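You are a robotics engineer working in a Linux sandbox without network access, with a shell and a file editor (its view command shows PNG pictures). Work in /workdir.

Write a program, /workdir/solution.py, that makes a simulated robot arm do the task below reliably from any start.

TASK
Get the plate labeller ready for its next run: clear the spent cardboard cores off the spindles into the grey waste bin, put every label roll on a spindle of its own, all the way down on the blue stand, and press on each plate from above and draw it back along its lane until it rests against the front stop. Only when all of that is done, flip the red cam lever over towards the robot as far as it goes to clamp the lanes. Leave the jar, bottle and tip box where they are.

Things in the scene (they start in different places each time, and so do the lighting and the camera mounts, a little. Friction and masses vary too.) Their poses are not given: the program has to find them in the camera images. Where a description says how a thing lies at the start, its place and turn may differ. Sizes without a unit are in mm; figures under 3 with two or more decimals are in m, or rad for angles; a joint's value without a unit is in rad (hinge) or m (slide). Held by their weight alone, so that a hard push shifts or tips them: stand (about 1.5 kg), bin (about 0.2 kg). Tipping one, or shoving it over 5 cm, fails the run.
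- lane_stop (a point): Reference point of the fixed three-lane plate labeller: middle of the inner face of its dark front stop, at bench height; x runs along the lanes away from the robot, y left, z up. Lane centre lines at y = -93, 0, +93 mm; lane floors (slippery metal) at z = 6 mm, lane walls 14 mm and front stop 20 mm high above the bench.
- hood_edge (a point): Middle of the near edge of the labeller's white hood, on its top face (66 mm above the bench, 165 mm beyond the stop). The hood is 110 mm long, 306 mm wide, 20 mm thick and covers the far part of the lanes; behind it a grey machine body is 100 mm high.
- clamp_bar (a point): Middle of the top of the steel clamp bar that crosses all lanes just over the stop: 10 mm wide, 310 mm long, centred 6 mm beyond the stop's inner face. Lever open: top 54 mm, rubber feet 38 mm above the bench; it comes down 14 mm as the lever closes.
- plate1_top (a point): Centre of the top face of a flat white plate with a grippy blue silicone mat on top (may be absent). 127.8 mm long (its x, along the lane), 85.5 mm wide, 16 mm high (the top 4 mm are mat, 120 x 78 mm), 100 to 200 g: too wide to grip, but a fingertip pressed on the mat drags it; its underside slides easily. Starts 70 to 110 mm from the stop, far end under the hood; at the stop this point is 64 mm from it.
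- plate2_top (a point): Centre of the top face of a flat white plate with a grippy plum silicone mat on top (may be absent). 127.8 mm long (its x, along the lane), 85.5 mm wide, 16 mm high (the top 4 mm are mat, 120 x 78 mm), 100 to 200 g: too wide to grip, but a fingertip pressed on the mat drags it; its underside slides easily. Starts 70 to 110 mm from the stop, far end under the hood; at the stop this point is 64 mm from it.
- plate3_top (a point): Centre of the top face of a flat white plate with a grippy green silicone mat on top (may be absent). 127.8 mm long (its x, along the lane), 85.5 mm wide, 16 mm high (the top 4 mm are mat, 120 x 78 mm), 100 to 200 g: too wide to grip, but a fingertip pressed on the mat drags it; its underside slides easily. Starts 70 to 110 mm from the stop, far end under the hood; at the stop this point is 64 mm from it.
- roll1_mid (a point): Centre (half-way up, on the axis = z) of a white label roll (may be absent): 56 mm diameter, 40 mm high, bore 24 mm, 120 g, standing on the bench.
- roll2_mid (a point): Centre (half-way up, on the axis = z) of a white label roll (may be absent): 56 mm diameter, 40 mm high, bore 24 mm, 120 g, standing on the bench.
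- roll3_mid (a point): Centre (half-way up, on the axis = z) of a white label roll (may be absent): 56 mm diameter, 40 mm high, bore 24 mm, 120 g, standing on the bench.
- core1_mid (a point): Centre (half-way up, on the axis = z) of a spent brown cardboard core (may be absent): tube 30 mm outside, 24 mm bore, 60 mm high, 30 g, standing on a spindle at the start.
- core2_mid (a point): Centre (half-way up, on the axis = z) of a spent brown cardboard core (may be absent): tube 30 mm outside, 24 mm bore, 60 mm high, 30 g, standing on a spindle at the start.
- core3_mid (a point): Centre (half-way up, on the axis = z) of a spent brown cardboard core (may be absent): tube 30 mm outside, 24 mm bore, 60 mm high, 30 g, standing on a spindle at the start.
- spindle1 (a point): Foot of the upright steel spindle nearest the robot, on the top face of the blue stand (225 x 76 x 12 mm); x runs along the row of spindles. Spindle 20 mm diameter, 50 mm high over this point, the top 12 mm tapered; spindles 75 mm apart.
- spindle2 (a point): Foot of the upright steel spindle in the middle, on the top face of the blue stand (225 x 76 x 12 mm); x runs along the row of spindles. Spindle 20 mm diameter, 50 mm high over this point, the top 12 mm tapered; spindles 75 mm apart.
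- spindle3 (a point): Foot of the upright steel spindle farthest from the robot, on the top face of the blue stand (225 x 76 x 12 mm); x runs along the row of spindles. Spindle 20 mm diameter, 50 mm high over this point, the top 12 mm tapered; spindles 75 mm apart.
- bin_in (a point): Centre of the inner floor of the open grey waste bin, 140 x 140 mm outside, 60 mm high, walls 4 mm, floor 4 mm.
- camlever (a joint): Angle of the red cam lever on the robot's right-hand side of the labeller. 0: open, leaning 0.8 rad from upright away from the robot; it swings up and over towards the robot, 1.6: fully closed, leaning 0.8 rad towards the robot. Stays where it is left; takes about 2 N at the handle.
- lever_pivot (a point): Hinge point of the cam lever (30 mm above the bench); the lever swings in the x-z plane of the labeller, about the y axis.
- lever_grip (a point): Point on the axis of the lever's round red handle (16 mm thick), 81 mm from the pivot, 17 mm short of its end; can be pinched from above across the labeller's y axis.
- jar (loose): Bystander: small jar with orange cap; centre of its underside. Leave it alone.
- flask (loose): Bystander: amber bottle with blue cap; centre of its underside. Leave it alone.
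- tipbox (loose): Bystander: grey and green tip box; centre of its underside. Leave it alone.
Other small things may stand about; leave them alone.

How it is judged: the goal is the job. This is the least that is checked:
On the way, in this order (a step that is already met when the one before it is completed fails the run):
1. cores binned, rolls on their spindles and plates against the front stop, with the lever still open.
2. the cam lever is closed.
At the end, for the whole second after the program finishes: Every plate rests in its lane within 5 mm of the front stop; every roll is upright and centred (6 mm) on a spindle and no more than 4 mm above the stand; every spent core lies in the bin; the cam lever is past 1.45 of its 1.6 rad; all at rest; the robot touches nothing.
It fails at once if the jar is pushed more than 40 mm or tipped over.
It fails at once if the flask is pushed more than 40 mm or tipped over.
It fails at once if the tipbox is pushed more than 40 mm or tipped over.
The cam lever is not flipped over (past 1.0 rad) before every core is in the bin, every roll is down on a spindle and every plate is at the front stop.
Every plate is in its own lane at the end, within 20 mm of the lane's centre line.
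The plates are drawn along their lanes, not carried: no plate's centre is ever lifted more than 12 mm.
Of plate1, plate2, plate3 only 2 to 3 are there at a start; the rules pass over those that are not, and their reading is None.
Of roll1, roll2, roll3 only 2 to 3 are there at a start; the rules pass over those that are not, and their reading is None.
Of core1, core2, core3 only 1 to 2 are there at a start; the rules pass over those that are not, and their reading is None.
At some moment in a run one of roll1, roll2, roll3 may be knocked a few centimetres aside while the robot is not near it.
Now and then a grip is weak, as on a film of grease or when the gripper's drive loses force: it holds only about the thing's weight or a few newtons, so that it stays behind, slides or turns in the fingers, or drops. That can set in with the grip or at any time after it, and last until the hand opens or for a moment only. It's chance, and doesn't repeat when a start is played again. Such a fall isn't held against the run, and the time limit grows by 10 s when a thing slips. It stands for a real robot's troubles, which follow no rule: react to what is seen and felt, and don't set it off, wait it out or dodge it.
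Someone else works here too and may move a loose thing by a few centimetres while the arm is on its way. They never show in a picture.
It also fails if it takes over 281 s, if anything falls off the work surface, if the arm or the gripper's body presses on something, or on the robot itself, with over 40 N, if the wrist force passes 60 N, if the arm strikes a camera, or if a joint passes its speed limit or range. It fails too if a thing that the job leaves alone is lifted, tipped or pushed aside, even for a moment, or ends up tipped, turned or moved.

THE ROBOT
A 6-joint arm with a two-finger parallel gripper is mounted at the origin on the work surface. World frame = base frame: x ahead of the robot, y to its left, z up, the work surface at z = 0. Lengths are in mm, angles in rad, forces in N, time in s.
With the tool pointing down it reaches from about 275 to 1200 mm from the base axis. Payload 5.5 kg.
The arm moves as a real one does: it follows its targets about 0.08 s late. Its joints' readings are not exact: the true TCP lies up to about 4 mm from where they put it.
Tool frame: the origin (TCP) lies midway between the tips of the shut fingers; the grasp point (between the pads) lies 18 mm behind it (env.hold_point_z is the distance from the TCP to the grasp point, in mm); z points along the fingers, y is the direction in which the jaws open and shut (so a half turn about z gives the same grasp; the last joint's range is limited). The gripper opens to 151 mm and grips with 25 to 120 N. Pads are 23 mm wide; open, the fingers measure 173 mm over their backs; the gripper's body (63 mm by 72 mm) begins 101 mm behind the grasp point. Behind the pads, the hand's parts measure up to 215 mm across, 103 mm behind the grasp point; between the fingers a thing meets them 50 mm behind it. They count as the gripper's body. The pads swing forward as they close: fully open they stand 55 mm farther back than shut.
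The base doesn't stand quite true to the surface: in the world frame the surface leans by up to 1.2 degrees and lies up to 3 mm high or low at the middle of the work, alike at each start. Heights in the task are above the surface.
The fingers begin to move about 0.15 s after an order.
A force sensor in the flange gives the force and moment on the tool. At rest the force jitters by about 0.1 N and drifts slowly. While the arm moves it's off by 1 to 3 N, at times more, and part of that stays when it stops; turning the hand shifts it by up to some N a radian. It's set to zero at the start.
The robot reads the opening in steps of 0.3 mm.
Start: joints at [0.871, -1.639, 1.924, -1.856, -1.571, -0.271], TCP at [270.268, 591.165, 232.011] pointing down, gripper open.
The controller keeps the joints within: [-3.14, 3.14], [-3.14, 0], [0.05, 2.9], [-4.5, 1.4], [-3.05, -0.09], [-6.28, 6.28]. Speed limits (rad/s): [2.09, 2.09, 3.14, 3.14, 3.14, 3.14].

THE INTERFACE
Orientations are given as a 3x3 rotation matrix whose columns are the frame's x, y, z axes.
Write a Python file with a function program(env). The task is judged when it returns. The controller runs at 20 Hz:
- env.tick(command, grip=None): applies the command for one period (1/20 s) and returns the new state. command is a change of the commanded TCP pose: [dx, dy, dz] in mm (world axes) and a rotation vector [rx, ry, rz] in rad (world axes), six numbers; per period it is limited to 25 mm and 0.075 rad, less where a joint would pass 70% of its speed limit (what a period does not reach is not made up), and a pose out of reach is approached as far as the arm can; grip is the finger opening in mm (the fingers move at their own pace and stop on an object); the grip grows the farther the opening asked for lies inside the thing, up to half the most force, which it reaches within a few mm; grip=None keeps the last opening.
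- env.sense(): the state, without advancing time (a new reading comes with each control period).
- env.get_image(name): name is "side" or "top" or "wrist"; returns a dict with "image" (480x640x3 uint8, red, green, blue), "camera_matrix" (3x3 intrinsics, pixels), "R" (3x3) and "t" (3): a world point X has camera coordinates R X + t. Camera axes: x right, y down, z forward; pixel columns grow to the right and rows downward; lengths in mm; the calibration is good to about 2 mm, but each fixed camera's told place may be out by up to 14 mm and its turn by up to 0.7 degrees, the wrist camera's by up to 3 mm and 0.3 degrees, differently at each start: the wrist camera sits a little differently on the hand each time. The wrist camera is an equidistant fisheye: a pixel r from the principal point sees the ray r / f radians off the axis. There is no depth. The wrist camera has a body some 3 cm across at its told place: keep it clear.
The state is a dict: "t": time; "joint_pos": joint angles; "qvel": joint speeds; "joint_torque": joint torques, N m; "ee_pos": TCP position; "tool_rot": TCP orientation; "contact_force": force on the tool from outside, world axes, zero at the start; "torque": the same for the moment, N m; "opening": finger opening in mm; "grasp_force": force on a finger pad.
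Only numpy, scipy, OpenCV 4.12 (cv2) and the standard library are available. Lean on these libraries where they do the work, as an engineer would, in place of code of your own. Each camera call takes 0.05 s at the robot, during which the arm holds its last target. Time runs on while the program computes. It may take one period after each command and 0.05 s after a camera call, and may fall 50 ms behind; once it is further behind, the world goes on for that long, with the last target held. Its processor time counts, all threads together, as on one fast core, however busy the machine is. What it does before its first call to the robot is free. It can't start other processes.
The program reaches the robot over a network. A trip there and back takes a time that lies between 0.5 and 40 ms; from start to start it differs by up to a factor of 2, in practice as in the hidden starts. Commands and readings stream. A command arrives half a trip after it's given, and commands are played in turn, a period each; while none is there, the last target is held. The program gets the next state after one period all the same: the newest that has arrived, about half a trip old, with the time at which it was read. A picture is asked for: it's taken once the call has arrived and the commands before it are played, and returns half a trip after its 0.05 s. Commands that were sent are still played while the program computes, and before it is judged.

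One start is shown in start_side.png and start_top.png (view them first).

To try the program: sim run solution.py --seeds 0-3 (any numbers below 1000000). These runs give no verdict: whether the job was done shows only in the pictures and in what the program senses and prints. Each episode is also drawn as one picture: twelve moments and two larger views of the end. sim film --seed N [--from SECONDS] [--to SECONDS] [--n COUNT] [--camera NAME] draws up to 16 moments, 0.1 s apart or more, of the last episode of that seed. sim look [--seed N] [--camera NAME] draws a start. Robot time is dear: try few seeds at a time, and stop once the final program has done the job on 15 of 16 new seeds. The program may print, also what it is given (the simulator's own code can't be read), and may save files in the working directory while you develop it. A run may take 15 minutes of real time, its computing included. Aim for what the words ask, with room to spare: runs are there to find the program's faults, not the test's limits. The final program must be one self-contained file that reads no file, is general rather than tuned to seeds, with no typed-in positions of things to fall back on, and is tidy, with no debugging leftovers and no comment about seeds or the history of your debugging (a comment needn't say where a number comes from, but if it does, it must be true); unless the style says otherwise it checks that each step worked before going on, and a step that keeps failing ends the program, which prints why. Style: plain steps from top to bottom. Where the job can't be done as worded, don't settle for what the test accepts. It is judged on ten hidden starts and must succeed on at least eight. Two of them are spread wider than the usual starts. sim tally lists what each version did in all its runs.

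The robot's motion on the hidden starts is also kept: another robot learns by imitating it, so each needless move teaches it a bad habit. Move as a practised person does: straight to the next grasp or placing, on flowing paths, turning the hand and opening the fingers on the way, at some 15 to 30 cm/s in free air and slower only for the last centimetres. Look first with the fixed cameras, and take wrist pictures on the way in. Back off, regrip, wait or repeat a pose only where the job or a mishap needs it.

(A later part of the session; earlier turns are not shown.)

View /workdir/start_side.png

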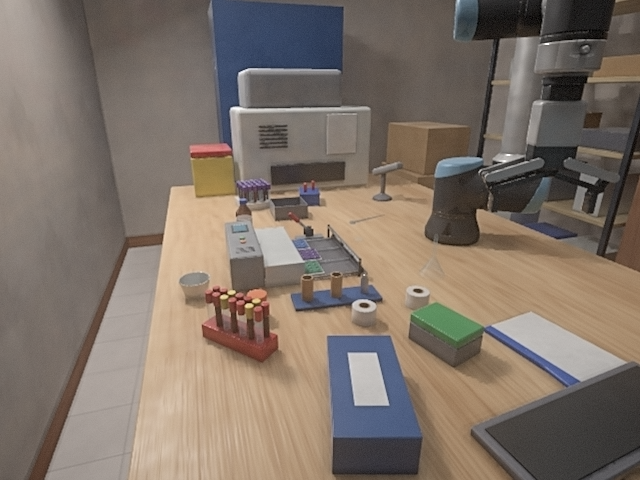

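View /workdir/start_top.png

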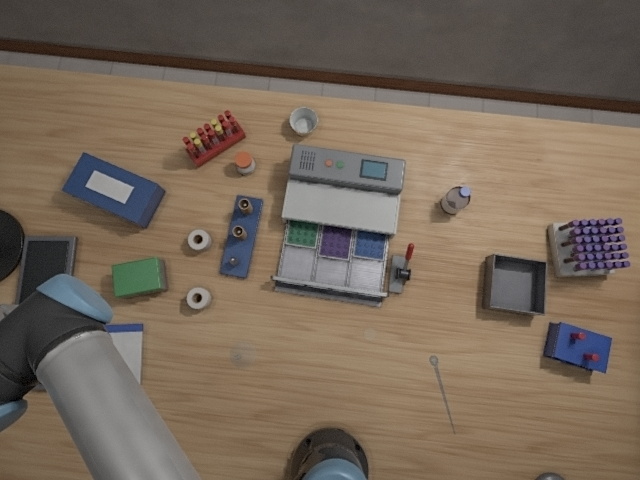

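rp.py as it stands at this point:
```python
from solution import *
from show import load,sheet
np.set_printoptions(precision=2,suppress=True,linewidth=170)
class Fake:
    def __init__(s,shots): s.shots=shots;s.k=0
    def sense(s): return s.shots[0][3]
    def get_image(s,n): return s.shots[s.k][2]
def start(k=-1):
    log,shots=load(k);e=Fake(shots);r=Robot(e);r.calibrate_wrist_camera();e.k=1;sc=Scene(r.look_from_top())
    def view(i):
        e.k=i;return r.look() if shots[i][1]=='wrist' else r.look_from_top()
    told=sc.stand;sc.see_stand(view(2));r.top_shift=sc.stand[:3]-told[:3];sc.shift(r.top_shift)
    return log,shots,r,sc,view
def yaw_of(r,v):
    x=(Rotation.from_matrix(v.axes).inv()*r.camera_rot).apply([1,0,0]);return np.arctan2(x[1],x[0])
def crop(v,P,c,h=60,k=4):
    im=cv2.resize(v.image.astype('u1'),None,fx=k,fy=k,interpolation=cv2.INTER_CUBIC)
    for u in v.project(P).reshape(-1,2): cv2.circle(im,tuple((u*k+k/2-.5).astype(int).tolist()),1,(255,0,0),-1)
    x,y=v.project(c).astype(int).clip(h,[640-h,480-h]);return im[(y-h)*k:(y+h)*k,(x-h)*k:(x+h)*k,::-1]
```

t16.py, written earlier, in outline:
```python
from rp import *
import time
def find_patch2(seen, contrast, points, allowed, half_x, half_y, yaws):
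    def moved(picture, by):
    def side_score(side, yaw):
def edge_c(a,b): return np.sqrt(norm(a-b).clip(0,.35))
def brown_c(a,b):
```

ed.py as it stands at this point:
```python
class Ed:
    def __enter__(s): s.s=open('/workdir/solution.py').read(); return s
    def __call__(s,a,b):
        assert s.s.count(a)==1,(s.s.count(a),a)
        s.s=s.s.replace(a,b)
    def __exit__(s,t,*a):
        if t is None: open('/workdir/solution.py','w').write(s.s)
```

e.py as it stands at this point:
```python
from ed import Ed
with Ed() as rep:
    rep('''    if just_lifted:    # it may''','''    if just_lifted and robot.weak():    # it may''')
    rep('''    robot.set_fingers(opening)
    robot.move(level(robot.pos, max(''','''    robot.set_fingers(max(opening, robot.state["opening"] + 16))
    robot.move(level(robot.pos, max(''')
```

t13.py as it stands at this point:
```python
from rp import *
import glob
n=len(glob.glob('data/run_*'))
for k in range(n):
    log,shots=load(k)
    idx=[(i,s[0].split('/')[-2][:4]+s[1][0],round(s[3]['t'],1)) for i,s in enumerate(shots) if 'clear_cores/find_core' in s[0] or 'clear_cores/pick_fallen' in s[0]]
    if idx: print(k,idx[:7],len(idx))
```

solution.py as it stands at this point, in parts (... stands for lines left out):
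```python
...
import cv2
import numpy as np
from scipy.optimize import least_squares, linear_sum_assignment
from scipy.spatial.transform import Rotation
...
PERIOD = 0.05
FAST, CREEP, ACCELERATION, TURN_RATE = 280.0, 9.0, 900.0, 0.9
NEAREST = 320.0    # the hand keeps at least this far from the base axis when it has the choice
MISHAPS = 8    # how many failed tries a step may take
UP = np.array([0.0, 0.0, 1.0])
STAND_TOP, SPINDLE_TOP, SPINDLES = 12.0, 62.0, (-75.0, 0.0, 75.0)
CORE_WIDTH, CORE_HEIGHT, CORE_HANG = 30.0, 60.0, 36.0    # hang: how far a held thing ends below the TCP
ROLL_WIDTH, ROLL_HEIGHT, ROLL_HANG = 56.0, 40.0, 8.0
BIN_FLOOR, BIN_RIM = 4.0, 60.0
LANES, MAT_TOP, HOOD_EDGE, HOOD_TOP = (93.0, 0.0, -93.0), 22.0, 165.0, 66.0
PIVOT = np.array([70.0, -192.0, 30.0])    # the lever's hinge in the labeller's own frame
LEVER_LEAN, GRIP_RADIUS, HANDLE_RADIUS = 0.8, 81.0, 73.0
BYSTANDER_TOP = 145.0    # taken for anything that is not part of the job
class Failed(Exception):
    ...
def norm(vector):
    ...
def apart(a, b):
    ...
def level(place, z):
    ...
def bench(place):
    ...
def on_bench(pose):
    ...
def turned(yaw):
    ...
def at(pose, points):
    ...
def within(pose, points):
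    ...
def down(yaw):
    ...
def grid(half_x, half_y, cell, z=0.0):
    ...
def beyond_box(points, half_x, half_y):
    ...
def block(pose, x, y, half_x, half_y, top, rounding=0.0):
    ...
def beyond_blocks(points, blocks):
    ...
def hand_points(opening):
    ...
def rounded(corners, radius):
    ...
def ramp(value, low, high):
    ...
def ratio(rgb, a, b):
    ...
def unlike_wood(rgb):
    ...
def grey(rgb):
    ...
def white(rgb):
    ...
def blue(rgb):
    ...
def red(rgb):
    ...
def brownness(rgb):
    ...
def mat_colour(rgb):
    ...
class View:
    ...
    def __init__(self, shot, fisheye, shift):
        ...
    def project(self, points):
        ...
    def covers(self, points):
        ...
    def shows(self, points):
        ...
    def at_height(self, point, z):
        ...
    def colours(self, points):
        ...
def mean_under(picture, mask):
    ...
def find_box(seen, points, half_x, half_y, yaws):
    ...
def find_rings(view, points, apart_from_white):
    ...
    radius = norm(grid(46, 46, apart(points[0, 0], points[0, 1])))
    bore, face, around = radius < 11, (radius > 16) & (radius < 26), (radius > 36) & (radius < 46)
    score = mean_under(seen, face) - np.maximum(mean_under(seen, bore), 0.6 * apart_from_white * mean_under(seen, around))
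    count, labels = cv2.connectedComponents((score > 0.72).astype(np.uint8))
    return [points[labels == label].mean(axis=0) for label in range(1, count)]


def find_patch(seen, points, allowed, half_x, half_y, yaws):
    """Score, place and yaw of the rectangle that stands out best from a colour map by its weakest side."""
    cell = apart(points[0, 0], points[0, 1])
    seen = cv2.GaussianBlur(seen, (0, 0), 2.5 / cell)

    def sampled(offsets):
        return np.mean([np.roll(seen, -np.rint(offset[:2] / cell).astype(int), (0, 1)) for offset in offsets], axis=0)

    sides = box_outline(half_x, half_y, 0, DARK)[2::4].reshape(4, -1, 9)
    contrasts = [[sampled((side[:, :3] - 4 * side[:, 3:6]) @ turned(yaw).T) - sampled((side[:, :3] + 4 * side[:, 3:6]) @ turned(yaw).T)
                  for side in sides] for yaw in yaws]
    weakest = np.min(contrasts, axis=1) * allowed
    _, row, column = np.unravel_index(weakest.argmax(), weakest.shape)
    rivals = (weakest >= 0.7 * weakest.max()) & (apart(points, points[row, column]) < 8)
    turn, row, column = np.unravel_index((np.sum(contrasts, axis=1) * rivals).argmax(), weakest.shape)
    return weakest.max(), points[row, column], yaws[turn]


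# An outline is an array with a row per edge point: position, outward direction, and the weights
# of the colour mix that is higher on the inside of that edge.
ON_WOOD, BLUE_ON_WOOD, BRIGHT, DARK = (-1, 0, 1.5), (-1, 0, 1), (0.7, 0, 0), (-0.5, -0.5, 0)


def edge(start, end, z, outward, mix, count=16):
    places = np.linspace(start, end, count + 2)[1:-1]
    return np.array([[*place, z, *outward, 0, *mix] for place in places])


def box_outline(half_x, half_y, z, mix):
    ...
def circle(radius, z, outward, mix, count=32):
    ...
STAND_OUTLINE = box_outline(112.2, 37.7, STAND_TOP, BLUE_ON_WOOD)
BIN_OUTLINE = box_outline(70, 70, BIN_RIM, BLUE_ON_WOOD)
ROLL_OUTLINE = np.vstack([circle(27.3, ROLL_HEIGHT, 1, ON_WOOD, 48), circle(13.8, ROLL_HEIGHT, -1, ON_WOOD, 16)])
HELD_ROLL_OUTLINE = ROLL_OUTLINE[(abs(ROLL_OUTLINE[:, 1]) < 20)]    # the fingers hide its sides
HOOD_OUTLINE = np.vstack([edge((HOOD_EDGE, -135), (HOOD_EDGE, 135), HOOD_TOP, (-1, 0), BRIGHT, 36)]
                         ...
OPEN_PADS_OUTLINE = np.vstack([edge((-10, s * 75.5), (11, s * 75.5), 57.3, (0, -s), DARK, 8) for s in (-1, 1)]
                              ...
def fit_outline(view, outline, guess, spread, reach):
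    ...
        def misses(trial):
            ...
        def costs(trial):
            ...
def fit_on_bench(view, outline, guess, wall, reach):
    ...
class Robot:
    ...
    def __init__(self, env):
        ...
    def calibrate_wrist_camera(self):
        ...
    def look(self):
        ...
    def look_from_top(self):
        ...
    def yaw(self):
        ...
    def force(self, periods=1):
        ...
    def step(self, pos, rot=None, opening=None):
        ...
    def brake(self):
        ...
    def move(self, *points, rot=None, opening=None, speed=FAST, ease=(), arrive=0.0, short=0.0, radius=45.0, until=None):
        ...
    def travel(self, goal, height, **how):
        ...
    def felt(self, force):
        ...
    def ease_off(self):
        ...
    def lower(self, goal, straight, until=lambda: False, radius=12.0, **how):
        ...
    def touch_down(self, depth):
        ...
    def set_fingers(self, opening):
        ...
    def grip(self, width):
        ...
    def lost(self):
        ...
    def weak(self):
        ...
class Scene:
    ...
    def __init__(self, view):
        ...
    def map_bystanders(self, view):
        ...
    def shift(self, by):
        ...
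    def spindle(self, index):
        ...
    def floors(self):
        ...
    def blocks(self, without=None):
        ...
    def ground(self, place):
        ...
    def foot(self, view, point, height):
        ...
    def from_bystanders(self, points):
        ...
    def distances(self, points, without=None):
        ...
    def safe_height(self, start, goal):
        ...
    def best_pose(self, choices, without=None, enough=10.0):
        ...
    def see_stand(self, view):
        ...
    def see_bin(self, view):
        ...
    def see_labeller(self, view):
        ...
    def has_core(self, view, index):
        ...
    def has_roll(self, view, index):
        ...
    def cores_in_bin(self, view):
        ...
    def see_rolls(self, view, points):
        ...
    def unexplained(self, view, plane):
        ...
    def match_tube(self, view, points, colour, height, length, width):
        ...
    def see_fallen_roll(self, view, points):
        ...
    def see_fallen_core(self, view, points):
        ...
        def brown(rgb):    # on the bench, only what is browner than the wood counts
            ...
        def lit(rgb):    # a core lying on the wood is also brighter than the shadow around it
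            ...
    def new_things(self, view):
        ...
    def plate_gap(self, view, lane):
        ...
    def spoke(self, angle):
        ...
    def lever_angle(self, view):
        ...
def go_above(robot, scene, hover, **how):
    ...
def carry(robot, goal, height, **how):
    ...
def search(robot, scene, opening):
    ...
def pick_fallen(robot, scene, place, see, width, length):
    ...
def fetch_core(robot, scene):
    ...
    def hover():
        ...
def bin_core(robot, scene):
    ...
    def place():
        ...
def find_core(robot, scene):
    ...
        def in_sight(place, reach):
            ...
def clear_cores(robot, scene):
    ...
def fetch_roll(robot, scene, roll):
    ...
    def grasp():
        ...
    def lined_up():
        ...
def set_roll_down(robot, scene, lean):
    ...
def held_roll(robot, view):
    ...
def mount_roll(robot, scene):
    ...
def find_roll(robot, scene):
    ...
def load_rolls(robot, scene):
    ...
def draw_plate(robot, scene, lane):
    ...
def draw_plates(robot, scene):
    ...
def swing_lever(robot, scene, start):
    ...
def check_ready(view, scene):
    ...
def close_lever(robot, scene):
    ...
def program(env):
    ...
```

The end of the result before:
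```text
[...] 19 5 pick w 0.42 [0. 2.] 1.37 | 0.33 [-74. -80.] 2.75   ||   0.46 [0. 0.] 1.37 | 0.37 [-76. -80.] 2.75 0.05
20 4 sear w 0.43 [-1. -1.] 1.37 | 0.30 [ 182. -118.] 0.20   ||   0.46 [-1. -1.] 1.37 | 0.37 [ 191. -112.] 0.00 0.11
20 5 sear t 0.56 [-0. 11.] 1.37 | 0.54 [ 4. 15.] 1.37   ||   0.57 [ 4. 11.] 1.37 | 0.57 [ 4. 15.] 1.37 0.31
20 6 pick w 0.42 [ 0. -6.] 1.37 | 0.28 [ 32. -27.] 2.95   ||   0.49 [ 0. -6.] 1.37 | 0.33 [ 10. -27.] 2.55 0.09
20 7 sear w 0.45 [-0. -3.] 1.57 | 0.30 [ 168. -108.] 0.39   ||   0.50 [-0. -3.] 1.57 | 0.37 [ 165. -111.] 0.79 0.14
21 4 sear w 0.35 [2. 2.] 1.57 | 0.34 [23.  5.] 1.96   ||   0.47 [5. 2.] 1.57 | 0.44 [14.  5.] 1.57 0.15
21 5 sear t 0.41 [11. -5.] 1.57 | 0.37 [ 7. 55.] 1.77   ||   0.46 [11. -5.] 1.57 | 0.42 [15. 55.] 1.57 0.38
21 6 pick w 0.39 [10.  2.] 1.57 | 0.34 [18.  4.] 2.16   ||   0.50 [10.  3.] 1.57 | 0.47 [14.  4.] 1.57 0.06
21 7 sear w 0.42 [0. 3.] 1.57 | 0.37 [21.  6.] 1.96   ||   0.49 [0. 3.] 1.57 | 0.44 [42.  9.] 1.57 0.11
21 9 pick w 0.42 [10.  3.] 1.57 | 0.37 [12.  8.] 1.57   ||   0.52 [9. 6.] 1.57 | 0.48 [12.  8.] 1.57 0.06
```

```bash
cd /workdir && cat > t17.py <<'E'
from rp import *
import time,pickle,os,itertools
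from t16 import T,yaws
T[12]=T[15]=(641,-139,-3);T[13]=T[16]=(516,-191,-3);T[21]=(514,159,1)
if not os.path.exists('cores.pkl'):
  D=[]
  for k,idx in [(11,(4,5,6)),(12,(4,5,6)),(13,(4,5,6)),(14,(4,5)),(15,(4,6)),(16,(4,6)),(17,(4,5)),(19,(4,5)),(20,(4,5,6,7)),(21,(4,5,6,7,9))]:
    log,shots,r,sc,view=start(k);tr=np.array(T[k],float)
    for i in idx:
        v=view(i)
        pts=((grid(200,250,3.)+bench(v.tcp) if 'search' in shots[i][0] else grid(80,80,1.5)+tr) if v.fisheye else sc.area)+18*UP
        D.append((f"{k} {i} {shots[i][0].split('/')[-2][:4]} {shots[i][1][0]}",pts,v.colours(pts),None if v.fisheye else sc.first_view.colours(pts),sc.unexplained(v,pts),tr))
  pickle.dump(D,open('cores.pkl','wb'))
D=pickle.load(open('cores.pkl','rb'))
def feats(rgb): return np.dstack([ratio(rgb,0,2),np.log(rgb[...,1]+8)])
def run(d,din,dout,cap,kt,lam):
    name,pts,rgb,first,allowed,tr=d
    cell=apart(pts[0,0],pts[0,1])
    F=feats(rgb)-(0 if first is None else feats(first))
    F=cv2.GaussianBlur(F,(0,0),1.5/cell)
    W=cv2.GaussianBlur(ramp(ratio(rgb,0,2),.18,.28)*(1-red(rgb)),(0,0),1.5/cell)
    def moved(p,by): return cv2.warpAffine(p,np.array([[1,0,-by[1]/cell],[0,1,-by[0]/cell]]),p.shape[1::-1],borderMode=cv2.BORDER_REPLICATE)
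    S=[]
    for yaw in yaws:
        R=turned(yaw);c=[]
        for side in box_outline(30,15,0,DARK)[2::4].reshape(4,-1,9):
            n=R@side[0,3:6]
            dd=moved(F,-din*n)-np.minimum(moved(F,dout[0]*n),moved(F,dout[1]*n))
            st=np.maximum(dd[...,0]*kt,dd[...,1]).clip(-cap,cap)*moved(W,-din*n)
            c.append(np.mean([moved(st,p) for p in side[:,:3]@R.T],axis=0))
        S.append(np.min(c,0)+lam*np.mean(c,0))
    s=np.array(S)*allowed/(1+lam)
    o=[]
    for m in (apart(pts,tr)<12,apart(pts,tr)>=22):
        t,i,j=np.unravel_index((s*m).argmax(),s.shape);o.append((s[t,i,j],(pts[i,j]-tr)[:2].round(),yaws[t]))
    return o
if __name__=='__main__':
    for P in [(7,(0,3),.25,1,.5),(5,(1,4),.2,1,.5)]:
        print(P)
        for d in D:
            o=run(d,*P);print(d[0],' | '.join(f'{a:.2f} {b} {c:.2f}' for a,b,c in o))
E
python3 t17.py
```

```text
(7, (0, 3), 0.25, 1, 0.5)
11 4 sear w 0.22 [ 2. -2.] 1.57 | 0.09 [ -31. -122.] 2.16
11 5 sear w 0.23 [ 2. -2.] 1.57 | 0.08 [-37. -86.] 0.39
11 6 sear t 0.21 [ 2. -3.] 1.57 | 0.04 [-250.  669.] 2.16
12 4 sear w 0.13 [7. 4.] 0.79 | 0.13 [ -8. -23.] 1.18
12 5 sear w 0.06 [-2.  5.] 1.96 | 0.10 [-32. -34.] 0.00
12 6 sear t 0.02 [  4. -10.] 2.95 | 0.04 [-12. -26.] 1.18
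13 4 sear w 0.07 [ 6. -4.] 1.57 | 0.15 [-6. 77.] 2.55
13 5 sear w 0.08 [ 3. -5.] 1.57 | 0.11 [42. 16.] 1.18
13 6 sear t 0.11 [-3. -0.] 1.37 | 0.06 [-151.  540.] 2.16
14 4 sear w 0.22 [5. 6.] 1.57 | 0.09 [ -31. -114.] 2.16
14 5 pick w 0.24 [3. 2.] 1.57 | 0.10 [-10. -72.] 0.59
15 4 sear w 0.14 [ 2. 10.] 0.59 | 0.11 [  5. -23.] 1.96
15 6 pick w 0.11 [3. 6.] 1.96 | 0.11 [ 34. -33.] 2.95
16 4 sear w 0.06 [ 6. -4.] 1.57 | 0.15 [-6. 77.] 2.55
16 6 pick w 0.10 [ 3. -8.] 1.57 | 0.12 [44. 24.] 0.98
17 4 sear w 0.23 [-5.  4.] 1.57 | 0.12 [ 106. -110.] 2.95
17 5 pick w 0.24 [0. 0.] 1.57 | 0.09 [-12. -74.] 0.59
19 4 sear w 0.22 [3. 3.] 1.57 | 0.11 [-48. -75.] 0.59
19 5 pick w 0.22 [-2.  0.] 1.37 | 0.10 [-36. -72.] 0.59
20 4 sear w 0.14 [-1.  2.] 1.57 | 0.06 [176.   5.] 2.36
20 5 sear t 0.17 [-0. -1.] 1.37 | 0.05 [-4. 71.] 0.39
20 6 pick w 0.10 [ 2. -6.] 1.37 | 0.05 [ 34. -45.] 2.16
20 7 sear w 0.14 [-3. -3.] 1.18 | 0.09 [-15. -27.] 0.98
21 4 sear w 0.11 [5. 1.] 1.57 | 0.11 [-46. 145.] 2.36
21 5 sear t 0.12 [-3.  6.] 1.37 | 0.07 [ 5. 22.] 0.98
21 6 pick w 0.13 [3. 3.] 1.57 | 0.09 [44. 26.] 2.95
21 7 sear w 0.15 [-6.  2.] 1.37 | 0.11 [ 9. 20.] 0.79
21 9 pick w 0.14 [2. 4.] 1.57 | 0.09 [33. 10.] 1.96
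(5, (1, 4), 0.2, 1, 0.5)
11 4 sear w 0.18 [ 2. -2.] 1.57 | 0.08 [ -31. -122.] 2.16
11 5 sear w 0.16 [-1. -2.] 1.57 | 0.07 [ 101. -101.] 2.16
11 6 sear t 0.17 [ 2. -3.] 1.57 | 0.03 [-250.  669.] 2.16
12 4 sear w 0.11 [10.  4.] 0.79 | 0.11 [ -8. -23.] 1.18
12 5 sear w 0.05 [-2.  5.] 1.96 | 0.09 [-17. -34.] 0.00
12 6 sear t 0.01 [ -4. -10.] 1.57 | 0.03 [  4. -26.] 0.98
13 4 sear w 0.06 [ 6. -4.] 1.57 | 0.12 [-3. 71.] 2.55
13 5 sear w 0.07 [ 3. -5.] 1.57 | 0.09 [45. 22.] 0.98
13 6 sear t 0.09 [-3. -0.] 1.96 | 0.05 [-151.  540.] 2.16
14 4 sear w 0.17 [2. 6.] 1.57 | 0.08 [ -31. -114.] 2.16
14 5 pick w 0.19 [3. 2.] 1.57 | 0.07 [ -9. -74.] 0.59
15 4 sear w 0.11 [ 2. 10.] 0.39 | 0.09 [  8. -23.] 2.16
15 6 pick w 0.09 [-2.  6.] 1.77 | 0.10 [ 32. -34.] 2.95
16 4 sear w 0.06 [-6.  8.] 2.16 | 0.12 [-3. 71.] 2.55
16 6 pick w 0.09 [ 3. -8.] 1.57 | 0.11 [45. 27.] 0.98
17 4 sear w 0.19 [-5.  1.] 1.57 | 0.09 [ 106. -110.] 2.95
17 5 pick w 0.19 [0. 0.] 1.57 | 0.07 [-10. -75.] 0.59
19 4 sear w 0.17 [3. 3.] 1.37 | 0.09 [  81. -108.] 2.95
19 5 pick w 0.19 [0. 2.] 1.37 | 0.08 [-38. -74.] 0.59
20 4 sear w 0.10 [-1. -1.] 1.57 | 0.06 [176.   5.] 2.36
20 5 sear t 0.13 [-0. -1.] 1.37 | 0.04 [-4. 71.] 0.39
20 6 pick w 0.09 [ 2. -4.] 1.37 | 0.05 [ 18. -24.] 2.95
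20 7 sear w 0.11 [-3. -3.] 1.18 | 0.07 [-15. -27.] 0.98
21 4 sear w 0.08 [5. 4.] 1.57 | 0.09 [-31.  10.] 1.57
21 5 sear t 0.10 [-3.  6.] 1.37 | 0.05 [ 5. 22.] 0.79
21 6 pick w 0.10 [2. 3.] 1.57 | 0.08 [36. 10.] 1.96
21 7 sear w 0.12 [-3.  2.] 1.37 | 0.09 [ 9. 20.] 0.79
21 9 pick w 0.10 [0. 4.] 1.57 | 0.08 [32. 10.] 1.96
```

```bash
cd /workdir && cat > t18.py <<'E'
import pickle,cv2,numpy as np
D=pickle.load(open('cores.pkl','rb'));ims=[]
for name,pts,rgb,first,al,tr in D:
    if name.split()[0] in('12','15','16','21','20','13'):
        cell=pts[0,1,1]-pts[0,0,1];i,j=((tr-pts[0,0])[:2]/cell)
        im=cv2.getRectSubPix(rgb,(int(150/cell),)*2,(j,i));im=cv2.resize(im,(260,260),interpolation=cv2.INTER_CUBIC)[::-1,::-1,::-1].clip(0,255).astype('u1').copy()
        cv2.circle(im,(130,130),2,(0,0,255),-1);cv2.putText(im,name,(3,14),0,.5,(0,0,255),1);ims.append(im)
while len(ims)%7: ims.append(ims[0]*0)
cv2.imwrite('m1.png',np.vstack([np.hstack(ims[i:i+7]) for i in range(0,len(ims),7)]))
E
python3 t18.py
```

View /workdir/m1.png

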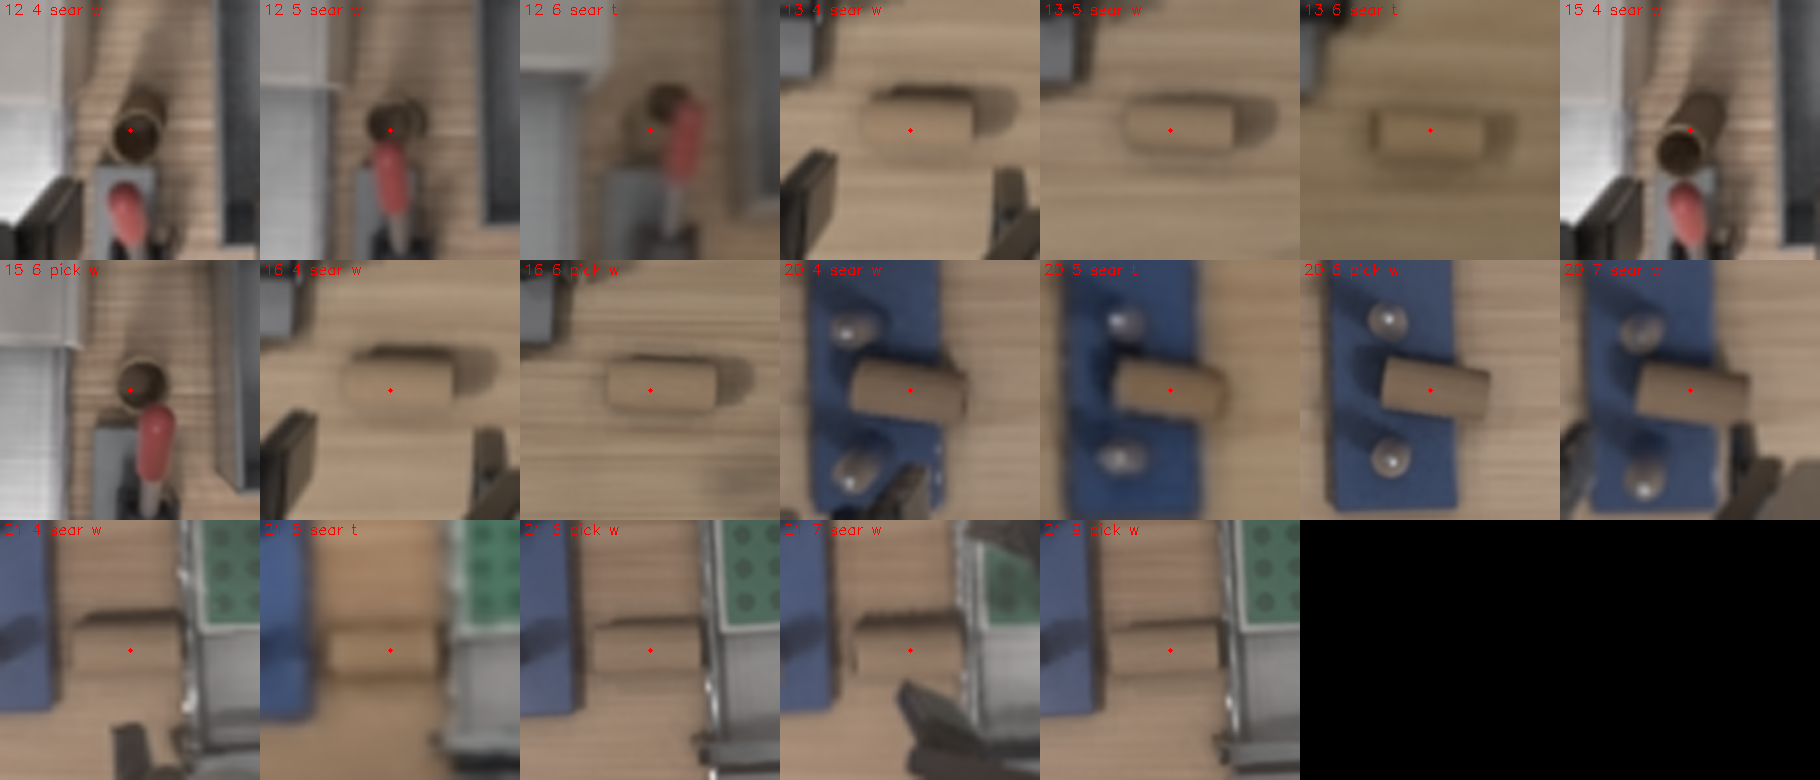

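```bash
cd /workdir && cat > e.py <<'E'
from ed import Ed
import re
s=open('solution.py').read()
a=s.index('def find_patch(');b=s.index('# An outline is')
s=s[:a]+'''def find_patch(seen, points, allowed, half_x, half_y, yaws):
    """Score, place and yaw of the rectangle that stands out best from a colour map, above all by its weakest side."""
    cell = apart(points[0, 0], points[0, 1])
    seen = cv2.GaussianBlur(seen, (0, 0), BLUR / cell)

    def shifted(picture, by):
        return cv2.warpAffine(picture, np.c_[np.eye(2), -by[1::-1] / cell], picture.shape[::-1], borderMode=cv2.BORDER_REPLICATE)

    def contrast(side, turn):
        outward = turn @ side[0, 3:6]
        step = (shifted(seen, -DIN * outward) - shifted(seen, DOUT * outward)).clip(-1, 1)
        return np.mean([shifted(step, turn @ spot) for spot in side[:, :3]], axis=0)

    sides = box_outline(half_x, half_y, 0, DARK)[2::4].reshape(4, -1, 9)
    contrasts = np.array([[contrast(side, turned(yaw)) for side in sides] for yaw in yaws])
    scores = (LAM * contrasts.min(axis=1) + (1 - LAM) * contrasts.mean(axis=1)) * allowed
    turn, row, column = np.unravel_index(scores.argmax(), scores.shape)
    return scores.max(), points[row, column], yaws[turn]


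BLUR, DIN, DOUT, LAM = 1.5, 5, 2, 0.6


'''+s[b:]
open('solution.py','w').write(s)
E
python3 e.py; cat > t19.py <<'E'
from rp import *
import solution as S, pickle, itertools
D=pickle.load(open('cores.pkl','rb'));yaws=np.arange(0,np.pi,np.pi/16)
def brown(rgb,light):
    w=(1-unlike_wood(rgb))*(1-red(rgb))
    return (4*w*(1+ratio(rgb,0,2).clip(0,.6)+light*np.log(rgb[...,1].clip(25)/128))).astype('f4')
YAW={'20':1.42,'19':1.47}
def test(light,dark,verbose):
    errs=[]
    for name,pts,rgb,first,al,tr in D:
        if first is not None: continue
        k=name.split()[0];near=al&(apart(pts,tr)<28)
        l=find_patch(brown(rgb,light),pts,near,30,15,yaws);e=find_patch(brown(rgb,dark),pts,near,15,15,[0,np.pi/4])
        f=find_patch(brown(rgb,light),pts,al&~near,30,15,yaws)
        if verbose: print(name,f'lying {l[0]:.2f} {(l[1]-tr)[:2].round()} {l[2]:.2f}  end {e[0]:.2f} {(e[1]-tr)[:2].round()}  false {f[0]:.2f}')
        if k not in('12','15'): errs.append((abs(l[1]-tr)[0],abs(l[1]-tr)[1],abs(l[2]-YAW.get(k,1.57)),l[0],e[0]/l[0]))
    e=np.array(errs);print(light,S.BLUR,S.DIN,S.DOUT,S.LAM,'max',e.max(0),'mean',e.mean(0),'minscore',e[:,3].min().round(2))
if __name__=='__main__':
  for light in(.5,1):
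    for S.BLUR,S.DIN,S.DOUT,S.LAM in [(1.5,5,2,.6),(1.5,7,1,.6),(2.5,4,4,.6),(1.5,5,2,.3),(2,6,2,.4)]: test(light,-.15,0)
  S.BLUR,S.DIN,S.DOUT,S.LAM=2,6,2,.4;test(1,-.15,1)
E
python3 t19.py
```

```text
0.5 1.5 5 2 0.6 max [22.32 14.25  1.37  1.    2.26] mean [3.53 3.83 0.15 0.6  0.71] minscore 0.15
0.5 1.5 7 1 0.6 max [22.32 14.25  1.37  1.    1.9 ] mean [4.04 3.91 0.18 0.6  0.68] minscore 0.17
0.5 2.5 4 4 0.6 max [19.32 25.21  1.18  1.    2.8 ] mean [4.73 7.34 0.27 0.59 0.89] minscore 0.09
0.5 1.5 5 2 0.3 max [16.32 14.25  1.57  1.    1.47] mean [2.85 3.76 0.13 0.66 0.68] minscore 0.22
0.5 2 6 2 0.4 max [19.32 17.25  1.37  1.    1.64] mean [3.4  4.54 0.16 0.65 0.69] minscore 0.21
1 1.5 5 2 0.6 max [13.32 22.79  0.98  1.    2.18] mean [3.36 5.4  0.12 0.64 0.65] minscore 0.21
1 1.5 7 1 0.6 max [ 9.37 22.79  0.63  1.    1.98] mean [2.62 4.85 0.11 0.66 0.61] minscore 0.24
1 2.5 4 4 0.6 max [18.04 25.21  0.98  1.    3.49] mean [4.94 8.53 0.32 0.61 0.86] minscore 0.12
1 1.5 5 2 0.3 max [19.32 17.25  1.37  1.    1.55] mean [3.36 4.07 0.12 0.71 0.63] minscore 0.32
1 2 6 2 0.4 max [9.37 8.23 0.63 1.   1.66] mean [2.48 3.6  0.09 0.69 0.64] minscore 0.31
11 4 sear w lying 1.00 [ 2. -2.] 1.37  end 0.66 [ 2. 13.]  false 0.46
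11 5 sear w lying 1.00 [ 2. -5.] 1.57  end 0.68 [-1. 13.]  false 0.53
12 4 sear w lying 0.61 [ 4. 19.] 0.20  end 0.57 [-11.  -5.]  false 0.57
12 5 sear w lying 0.54 [-8. 23.] 0.39  end 0.39 [ 4. 17.]  false 0.64
13 4 sear w lying 0.31 [ 3. -7.] 1.57  end 0.18 [21. -7.]  false 0.64
13 5 sear w lying 0.31 [ 3. -8.] 1.57  end 0.07 [ 15. -14.]  false 0.47
14 4 sear w lying 1.00 [2. 3.] 1.57  end 0.67 [  2. -15.]  false 0.46
14 5 pick w lying 1.00 [3. 0.] 1.57  end 0.65 [ 0. 18.]  false 0.58
15 4 sear w lying 0.56 [-1. 22.] 0.20  end 0.71 [-16.   7.]  false 0.60
15 6 pick w lying 0.64 [ 6. 12.] 0.59  end 0.48 [ 3. -8.]  false 0.72
16 4 sear w lying 0.31 [ 3. -7.] 1.57  end 0.17 [21. -7.]  false 0.64
16 6 pick w lying 0.41 [ 2. -8.] 1.57  end 0.07 [16. -8.]  false 0.46
17 4 sear w lying 1.00 [-5.  1.] 1.57  end 0.66 [-5. 19.]  false 0.64
17 5 pick w lying 1.00 [ 0. -2.] 1.57  end 0.66 [-3. 16.]  false 0.64
19 4 sear w lying 1.00 [3. 3.] 1.57  end 0.64 [ 3. 18.]  false 0.64
19 5 pick w lying 1.00 [ 0. -2.] 1.37  end 0.64 [ 2. 15.]  false 0.56
20 4 sear w lying 0.51 [2. 5.] 0.79  end 0.66 [ 2. 14.]  false 0.35
20 6 pick w lying 0.41 [0. 3.] 1.57  end 0.69 [ 3. 10.]  false 0.25
20 7 sear w lying 0.71 [-9. -0.] 1.18  end 0.65 [-0. 15.]  false 0.34
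21 4 sear w lying 0.49 [2. 4.] 1.57  end 0.25 [ 17. -20.]  false 0.58
21 6 pick w lying 0.55 [2. 3.] 1.57  end 0.22 [ 16. -20.]  false 0.44
21 7 sear w lying 0.64 [-6.  2.] 1.37  end 0.17 [ 6. 26.]  false 0.55
21 9 pick w lying 0.55 [0. 4.] 1.57  end 0.22 [-14. -21.]  false 0.43
1 2 6 2 0.4 max [9.37 8.23 0.63 1.   1.66] mean [2.48 3.6  0.09 0.69 0.64] minscore 0.31
```

```bash
cd /workdir && cat > e.py <<'E'
from ed import Ed
with Ed() as rep:
    rep('''    return scores.max(), points[row, column], yaws[turn]''','''    return contrasts[turn, :, row, column].min(), points[row, column], yaws[turn]''')
    rep('.clip(-1, 1)\n        return np.mean','.clip(LO, 1)\n        return np.mean')
    rep('BLUR, DIN, DOUT, LAM = 1.5, 5, 2, 0.6','BLUR, DIN, DOUT, LAM, LO = 2, 6, 2, 0.4, -0.2')
E
python3 e.py; cat > t20.py <<'E'
from t19 import *
for S.LO in (-.2,0):
    test(1,-.4,1)
import glob
for k in range(len(glob.glob('data/run_*'))):
    log,shots=load(k)
    idx=[i for i,s in enumerate(shots) if 'find_roll' in s[0]]
    if not idx: continue
    log,shots,r,sc,view=start(k)
    for i in idx:
        v=view(i);pts=(grid(200,250,3.)+bench(v.tcp)) if v.fisheye else sc.area
        sc.rolls=[];sc.see_rolls(v,pts)
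        o=[]
        for S.DIN,S.DOUT in((6,2),(4,4)):
            s,f,y=sc.see_fallen_roll(v,pts);o.append(f'{s:.2f} {f.round()} {y:.2f}')
        print(k,i,shots[i][0][-28:],len(sc.rolls),*o)
E
python3 t20.py
```

```text
11 4 sear w lying 1.00 [ 2. -2.] 1.37  end 0.47 [-1. 13.]  false 0.43
11 5 sear w lying 0.99 [ 2. -5.] 1.57  end 0.46 [-1. 13.]  false 0.45
12 4 sear w lying 0.55 [ 1. 19.] 0.39  end 0.70 [-11.  -5.]  false 0.42
12 5 sear w lying 0.51 [-8. 23.] 0.39  end 0.48 [10. -4.]  false 0.54
13 4 sear w lying 0.00 [ 3. -7.] 1.57  end 0.35 [21. -7.]  false 0.53
13 5 sear w lying 0.06 [ 3. -8.] 1.57  end 0.14 [ 18. -14.]  false 0.44
14 4 sear w lying 1.00 [2. 3.] 1.57  end 0.49 [ 2. 21.]  false 0.43
14 5 pick w lying 1.00 [3. 0.] 1.57  end 0.51 [ 0. 18.]  false 0.49
15 4 sear w lying 0.44 [-1. 22.] 0.20  end 0.75 [-16.   7.]  false 0.46
15 6 pick w lying 0.59 [ 4. 16.] 0.39  end 0.73 [ 3. -8.]  false 0.67
16 4 sear w lying 0.01 [ 3. -7.] 1.57  end 0.34 [21. -7.]  false 0.52
16 6 pick w lying 0.18 [ 2. -8.] 1.57  end 0.18 [16. -8.]  false 0.33
17 4 sear w lying 1.00 [-5.  1.] 1.57  end 0.43 [-5. 19.]  false 0.53
17 5 pick w lying 1.00 [ 0. -2.] 1.57  end 0.49 [-3. 16.]  false 0.50
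19 4 sear w lying 1.00 [3. 3.] 1.57  end 0.42 [ 3. 18.]  false 0.53
19 5 pick w lying 1.00 [ 0. -2.] 1.37  end 0.40 [ 2. 15.]  false 0.43
20 4 sear w lying 0.15 [-1.  2.] 1.57  end 0.51 [ 2. 14.]  false -0.01
20 6 pick w lying -0.01 [2. 3.] 1.57  end 0.52 [ 4. 12.]  false -0.04
20 7 sear w lying 0.64 [-9. -0.] 1.18  end 0.50 [-0. 15.]  false 0.25
21 4 sear w lying 0.20 [2. 4.] 1.57  end 0.26 [ 17. -20.]  false 0.50
21 6 pick w lying 0.35 [2. 3.] 1.57  end 0.19 [ 16. -20.]  false 0.09
21 7 sear w lying 0.51 [-6.  2.] 1.37  end 0.32 [15. -7.]  false 0.44
21 9 pick w lying 0.37 [0. 4.] 1.57  end 0.18 [ 14. -20.]  false 0.08
1 2 6 2 0.4 max [  9.37   8.23   0.24   1.   166.59] mean [2.51 3.44 0.06 0.55 9.1 ] minscore -0.01
11 4 sear w lying 1.00 [ 2. -2.] 1.37  end 0.48 [ 2. 13.]  false 0.25
11 5 sear w lying 0.99 [ 2. -5.] 1.57  end 0.51 [-1. 13.]  false 0.48
12 4 sear w lying 0.59 [ 1. 19.] 0.39  end 0.75 [-11.  -5.]  false 0.43
12 5 sear w lying 0.51 [-8. 23.] 0.39  end 0.40 [ 4. -7.]  false 0.55
13 4 sear w lying 0.11 [ -6. -25.] 0.98  end 0.35 [21. -7.]  false 0.48
13 5 sear w lying 0.14 [ 3. -5.] 1.57  end 0.15 [ 15. -14.]  false 0.46
14 4 sear w lying 1.00 [2. 3.] 1.57  end 0.53 [  2. -15.]  false 0.25
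14 5 pick w lying 1.00 [3. 0.] 1.57  end 0.50 [ 4. 18.]  false 0.47
15 4 sear w lying 0.47 [17. 19.] 0.39  end 0.76 [-16.   7.]  false 0.47
15 6 pick w lying 0.64 [ 4. 16.] 0.39  end 0.75 [ 2. -9.]  false 0.67
16 4 sear w lying 0.05 [ 3. -7.] 1.57  end 0.34 [21. -7.]  false 0.47
16 6 pick w lying 0.21 [ 2. -8.] 1.57  end 0.19 [16. -8.]  false 0.36
17 4 sear w lying 1.00 [-5.  1.] 1.57  end 0.48 [-5. 19.]  false 0.53
17 5 pick w lying 1.00 [ 0. -2.] 1.57  end 0.50 [ 2. 16.]  false 0.50
19 4 sear w lying 1.00 [3. 3.] 1.57  end 0.47 [ 3. 18.]  false 0.53
19 5 pick w lying 1.00 [ 0. -2.] 1.37  end 0.50 [ 2. 15.]  false 0.48
20 4 sear w lying 0.20 [-1.  2.] 1.57  end 0.51 [ 2. 14.]  false 0.01
20 6 pick w lying 0.05 [2. 3.] 1.57  end 0.52 [ 3. 10.]  false 0.00
20 7 sear w lying 0.70 [-9. -0.] 1.18  end 0.50 [-0. 15.]  false 0.30
21 4 sear w lying 0.20 [2. 4.] 1.57  end 0.28 [ 17. -17.]  false 0.52
21 6 pick w lying 0.35 [2. 3.] 1.57  end 0.21 [ 14. -20.]  false 0.09
21 7 sear w lying 0.54 [-3.  2.] 1.37  end 0.32 [15. -7.]  false 0.51
21 9 pick w lying 0.37 [0. 4.] 1.57  end 0.20 [ 12. -18.]  false 0.08
1 2 6 2 0.4 max [ 9.37 25.21  0.59  1.    9.43] mean [2.49 4.23 0.09 0.57 1.68] minscore 0.05
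3 9 _rolls/find_roll/search/look 1 0.06 [472.  27.   6.] 0.20 0.11 [481.  33.   6.] 1.77
3 12 _rolls/find_roll/search/look 1 0.06 [472.  27.   6.] 0.20 0.11 [481.  33.   6.] 1.77
3 15 _rolls/find_roll/search/look 1 0.03 [ 520. -132.    4.] 1.37 0.10 [481.  33.   6.] 1.77
3 18 _rolls/find_roll/search/look 1 0.07 [472.  27.   6.] 0.20 0.10 [480.  33.   6.] 1.77
3 20 _rolls/find_roll/search/look 1 0.14 [483.  45.   6.] 2.16 0.13 [483.  42.   6.] 2.16
3 23 _rolls/find_roll/search/look 1 0.09 [ 523. -132.    4.] 1.18 0.10 [480.  33.   6.] 1.77
3 26 _rolls/find_roll/search/look 1 0.03 [ 520. -132.    4.] 1.37 0.02 [ 493. -126.    4.] 1.57
3 29 _rolls/find_roll/search/look 1 0.09 [ 523. -132.    4.] 1.18 0.01 [ 493. -126.    4.] 1.57
3 32 _rolls/find_roll/search/look 1 0.09 [ 523. -132.    4.] 1.18 0.02 [ 493. -126.    4.] 1.57
15 13 _rolls/find_roll/search/look 0 0.00 [ 548. -120.   -2.] 1.57 0.21 [ 527. -111.   -2.] 0.98
15 14 nd_roll/search/look_from_top 1 0.58 [349.   7.   1.] 2.75 0.56 [349.   7.   1.] 2.75
15 15 s/find_roll/pick_fallen/look 0 0.54 [348.   8.   1.] 2.75 0.71 [348.   5.   1.] 2.75
15 16 _rolls/find_roll/search/look 1 0.04 [ 529. -130.   -2.] 1.57 0.02 [ 532. -130.   -2.] 1.37
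15 19 _rolls/find_roll/search/look 0 0.06 [363. 131.   2.] 0.98 0.19 [369. 131.   2.] 2.16
15 20 nd_roll/search/look_from_top 1 0.58 [337.  87.   1.] 2.55 0.62 [337.  83.   1.] 2.55
15 21 s/find_roll/pick_fallen/look 0 0.49 [336.  84.   1.] 2.55 0.75 [336.  84.   1.] 2.55
15 22 _rolls/find_roll/search/look 1 0.00 [515. -71.   4.] 1.57 0.12 [483. -62.   5.] 0.20
15 24 _rolls/find_roll/search/look 1 0.12 [531. 148.   6.] 1.77 0.14 [531. 148.   6.] 1.77
15 25 nd_roll/search/look_from_top 2 0.25 [ 546. -125.   -2.] 2.55 0.05 [ 546. -129.   -2.] 1.57
15 30 _rolls/find_roll/search/look 1 0.29 [492. 283.  14.] 1.77 0.33 [489. 283.  14.] 1.37
15 31 nd_roll/search/look_from_top 1 0.25 [ 546. -125.   -2.] 2.55 0.05 [ 546. -129.   -2.] 1.57
15 33 _rolls/find_roll/search/look 1 0.29 [492. 283.  14.] 1.77 0.34 [489. 283.  14.] 1.37
15 35 _rolls/find_roll/search/look 1 0.28 [492. 283.  14.] 1.77 0.34 [489. 283.  14.] 1.37
15 36 nd_roll/search/look_from_top 1 0.25 [ 546. -125.   -2.] 2.55 0.05 [ 546. -129.   -2.] 1.57
16 10 _rolls/find_roll/search/look 0 0.39 [ 551. -101.   -2.] 1.57 0.41 [ 551. -101.   -2.] 1.37
16 11 nd_roll/search/look_from_top 2 0.53 [369. -15.   0.] 0.39 0.76 [369. -15.   0.] 0.39
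16 12 s/find_roll/pick_fallen/look 0 0.45 [372. -21.   0.] 0.39 0.70 [372. -21.   0.] 0.39
16 13 _rolls/find_roll/search/look 1 0.33 [ 550. -101.   -2.] 1.18 0.23 [550. -98.  -2.] 0.98
16 16 _rolls/find_roll/search/look 2 0.00 [455. 194.   2.] 0.00 0.00 [452. 194.   2.] 2.95
16 17 nd_roll/search/look_from_top 2 0.51 [441. 200.   2.] 1.37 0.77 [441. 200.   2.] 1.37
16 18 s/find_roll/pick_fallen/look 1 0.41 [441. 197.   2.] 1.37 0.67 [441. 197.   2.] 1.37
16 19 _rolls/find_roll/search/look 1 0.01 [545. 188.   7.] 0.00 0.02 [525. 188.   7.] 0.00
18 10 _rolls/find_roll/search/look 0 0.20 [ 596. -135.   -3.] 0.00 0.15 [ 593. -135.   -3.] 0.00
18 11 nd_roll/search/look_from_top 1 0.51 [433.  95.   1.] 2.75 0.63 [429.  95.   1.] 2.75
18 12 s/find_roll/pick_fallen/look 0 0.53 [429.  93.   1.] 2.75 0.75 [429.  93.   1.] 2.75
18 13 _rolls/find_roll/search/look 1 0.00 [510. -63.   5.] 0.00 0.00 [519. -69.   4.] 1.57
19 12 _rolls/find_roll/search/look 1 0.33 [ 555. -163.   -3.] 1.18 0.26 [ 555. -159.   -3.] 1.18
21 31 _rolls/find_roll/search/look 1 0.07 [539. 254.  13.] 0.00 0.17 [542. 269.  14.] 2.36
21 33 _rolls/find_roll/search/look 0 0.33 [506. 274.  14.] 1.77 0.36 [506. 274.  14.] 1.77
21 34 nd_roll/search/look_from_top 1 0.24 [ 559. -180.   -3.] 0.59 0.28 [ 495. -184.   -2.] 1.37
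```

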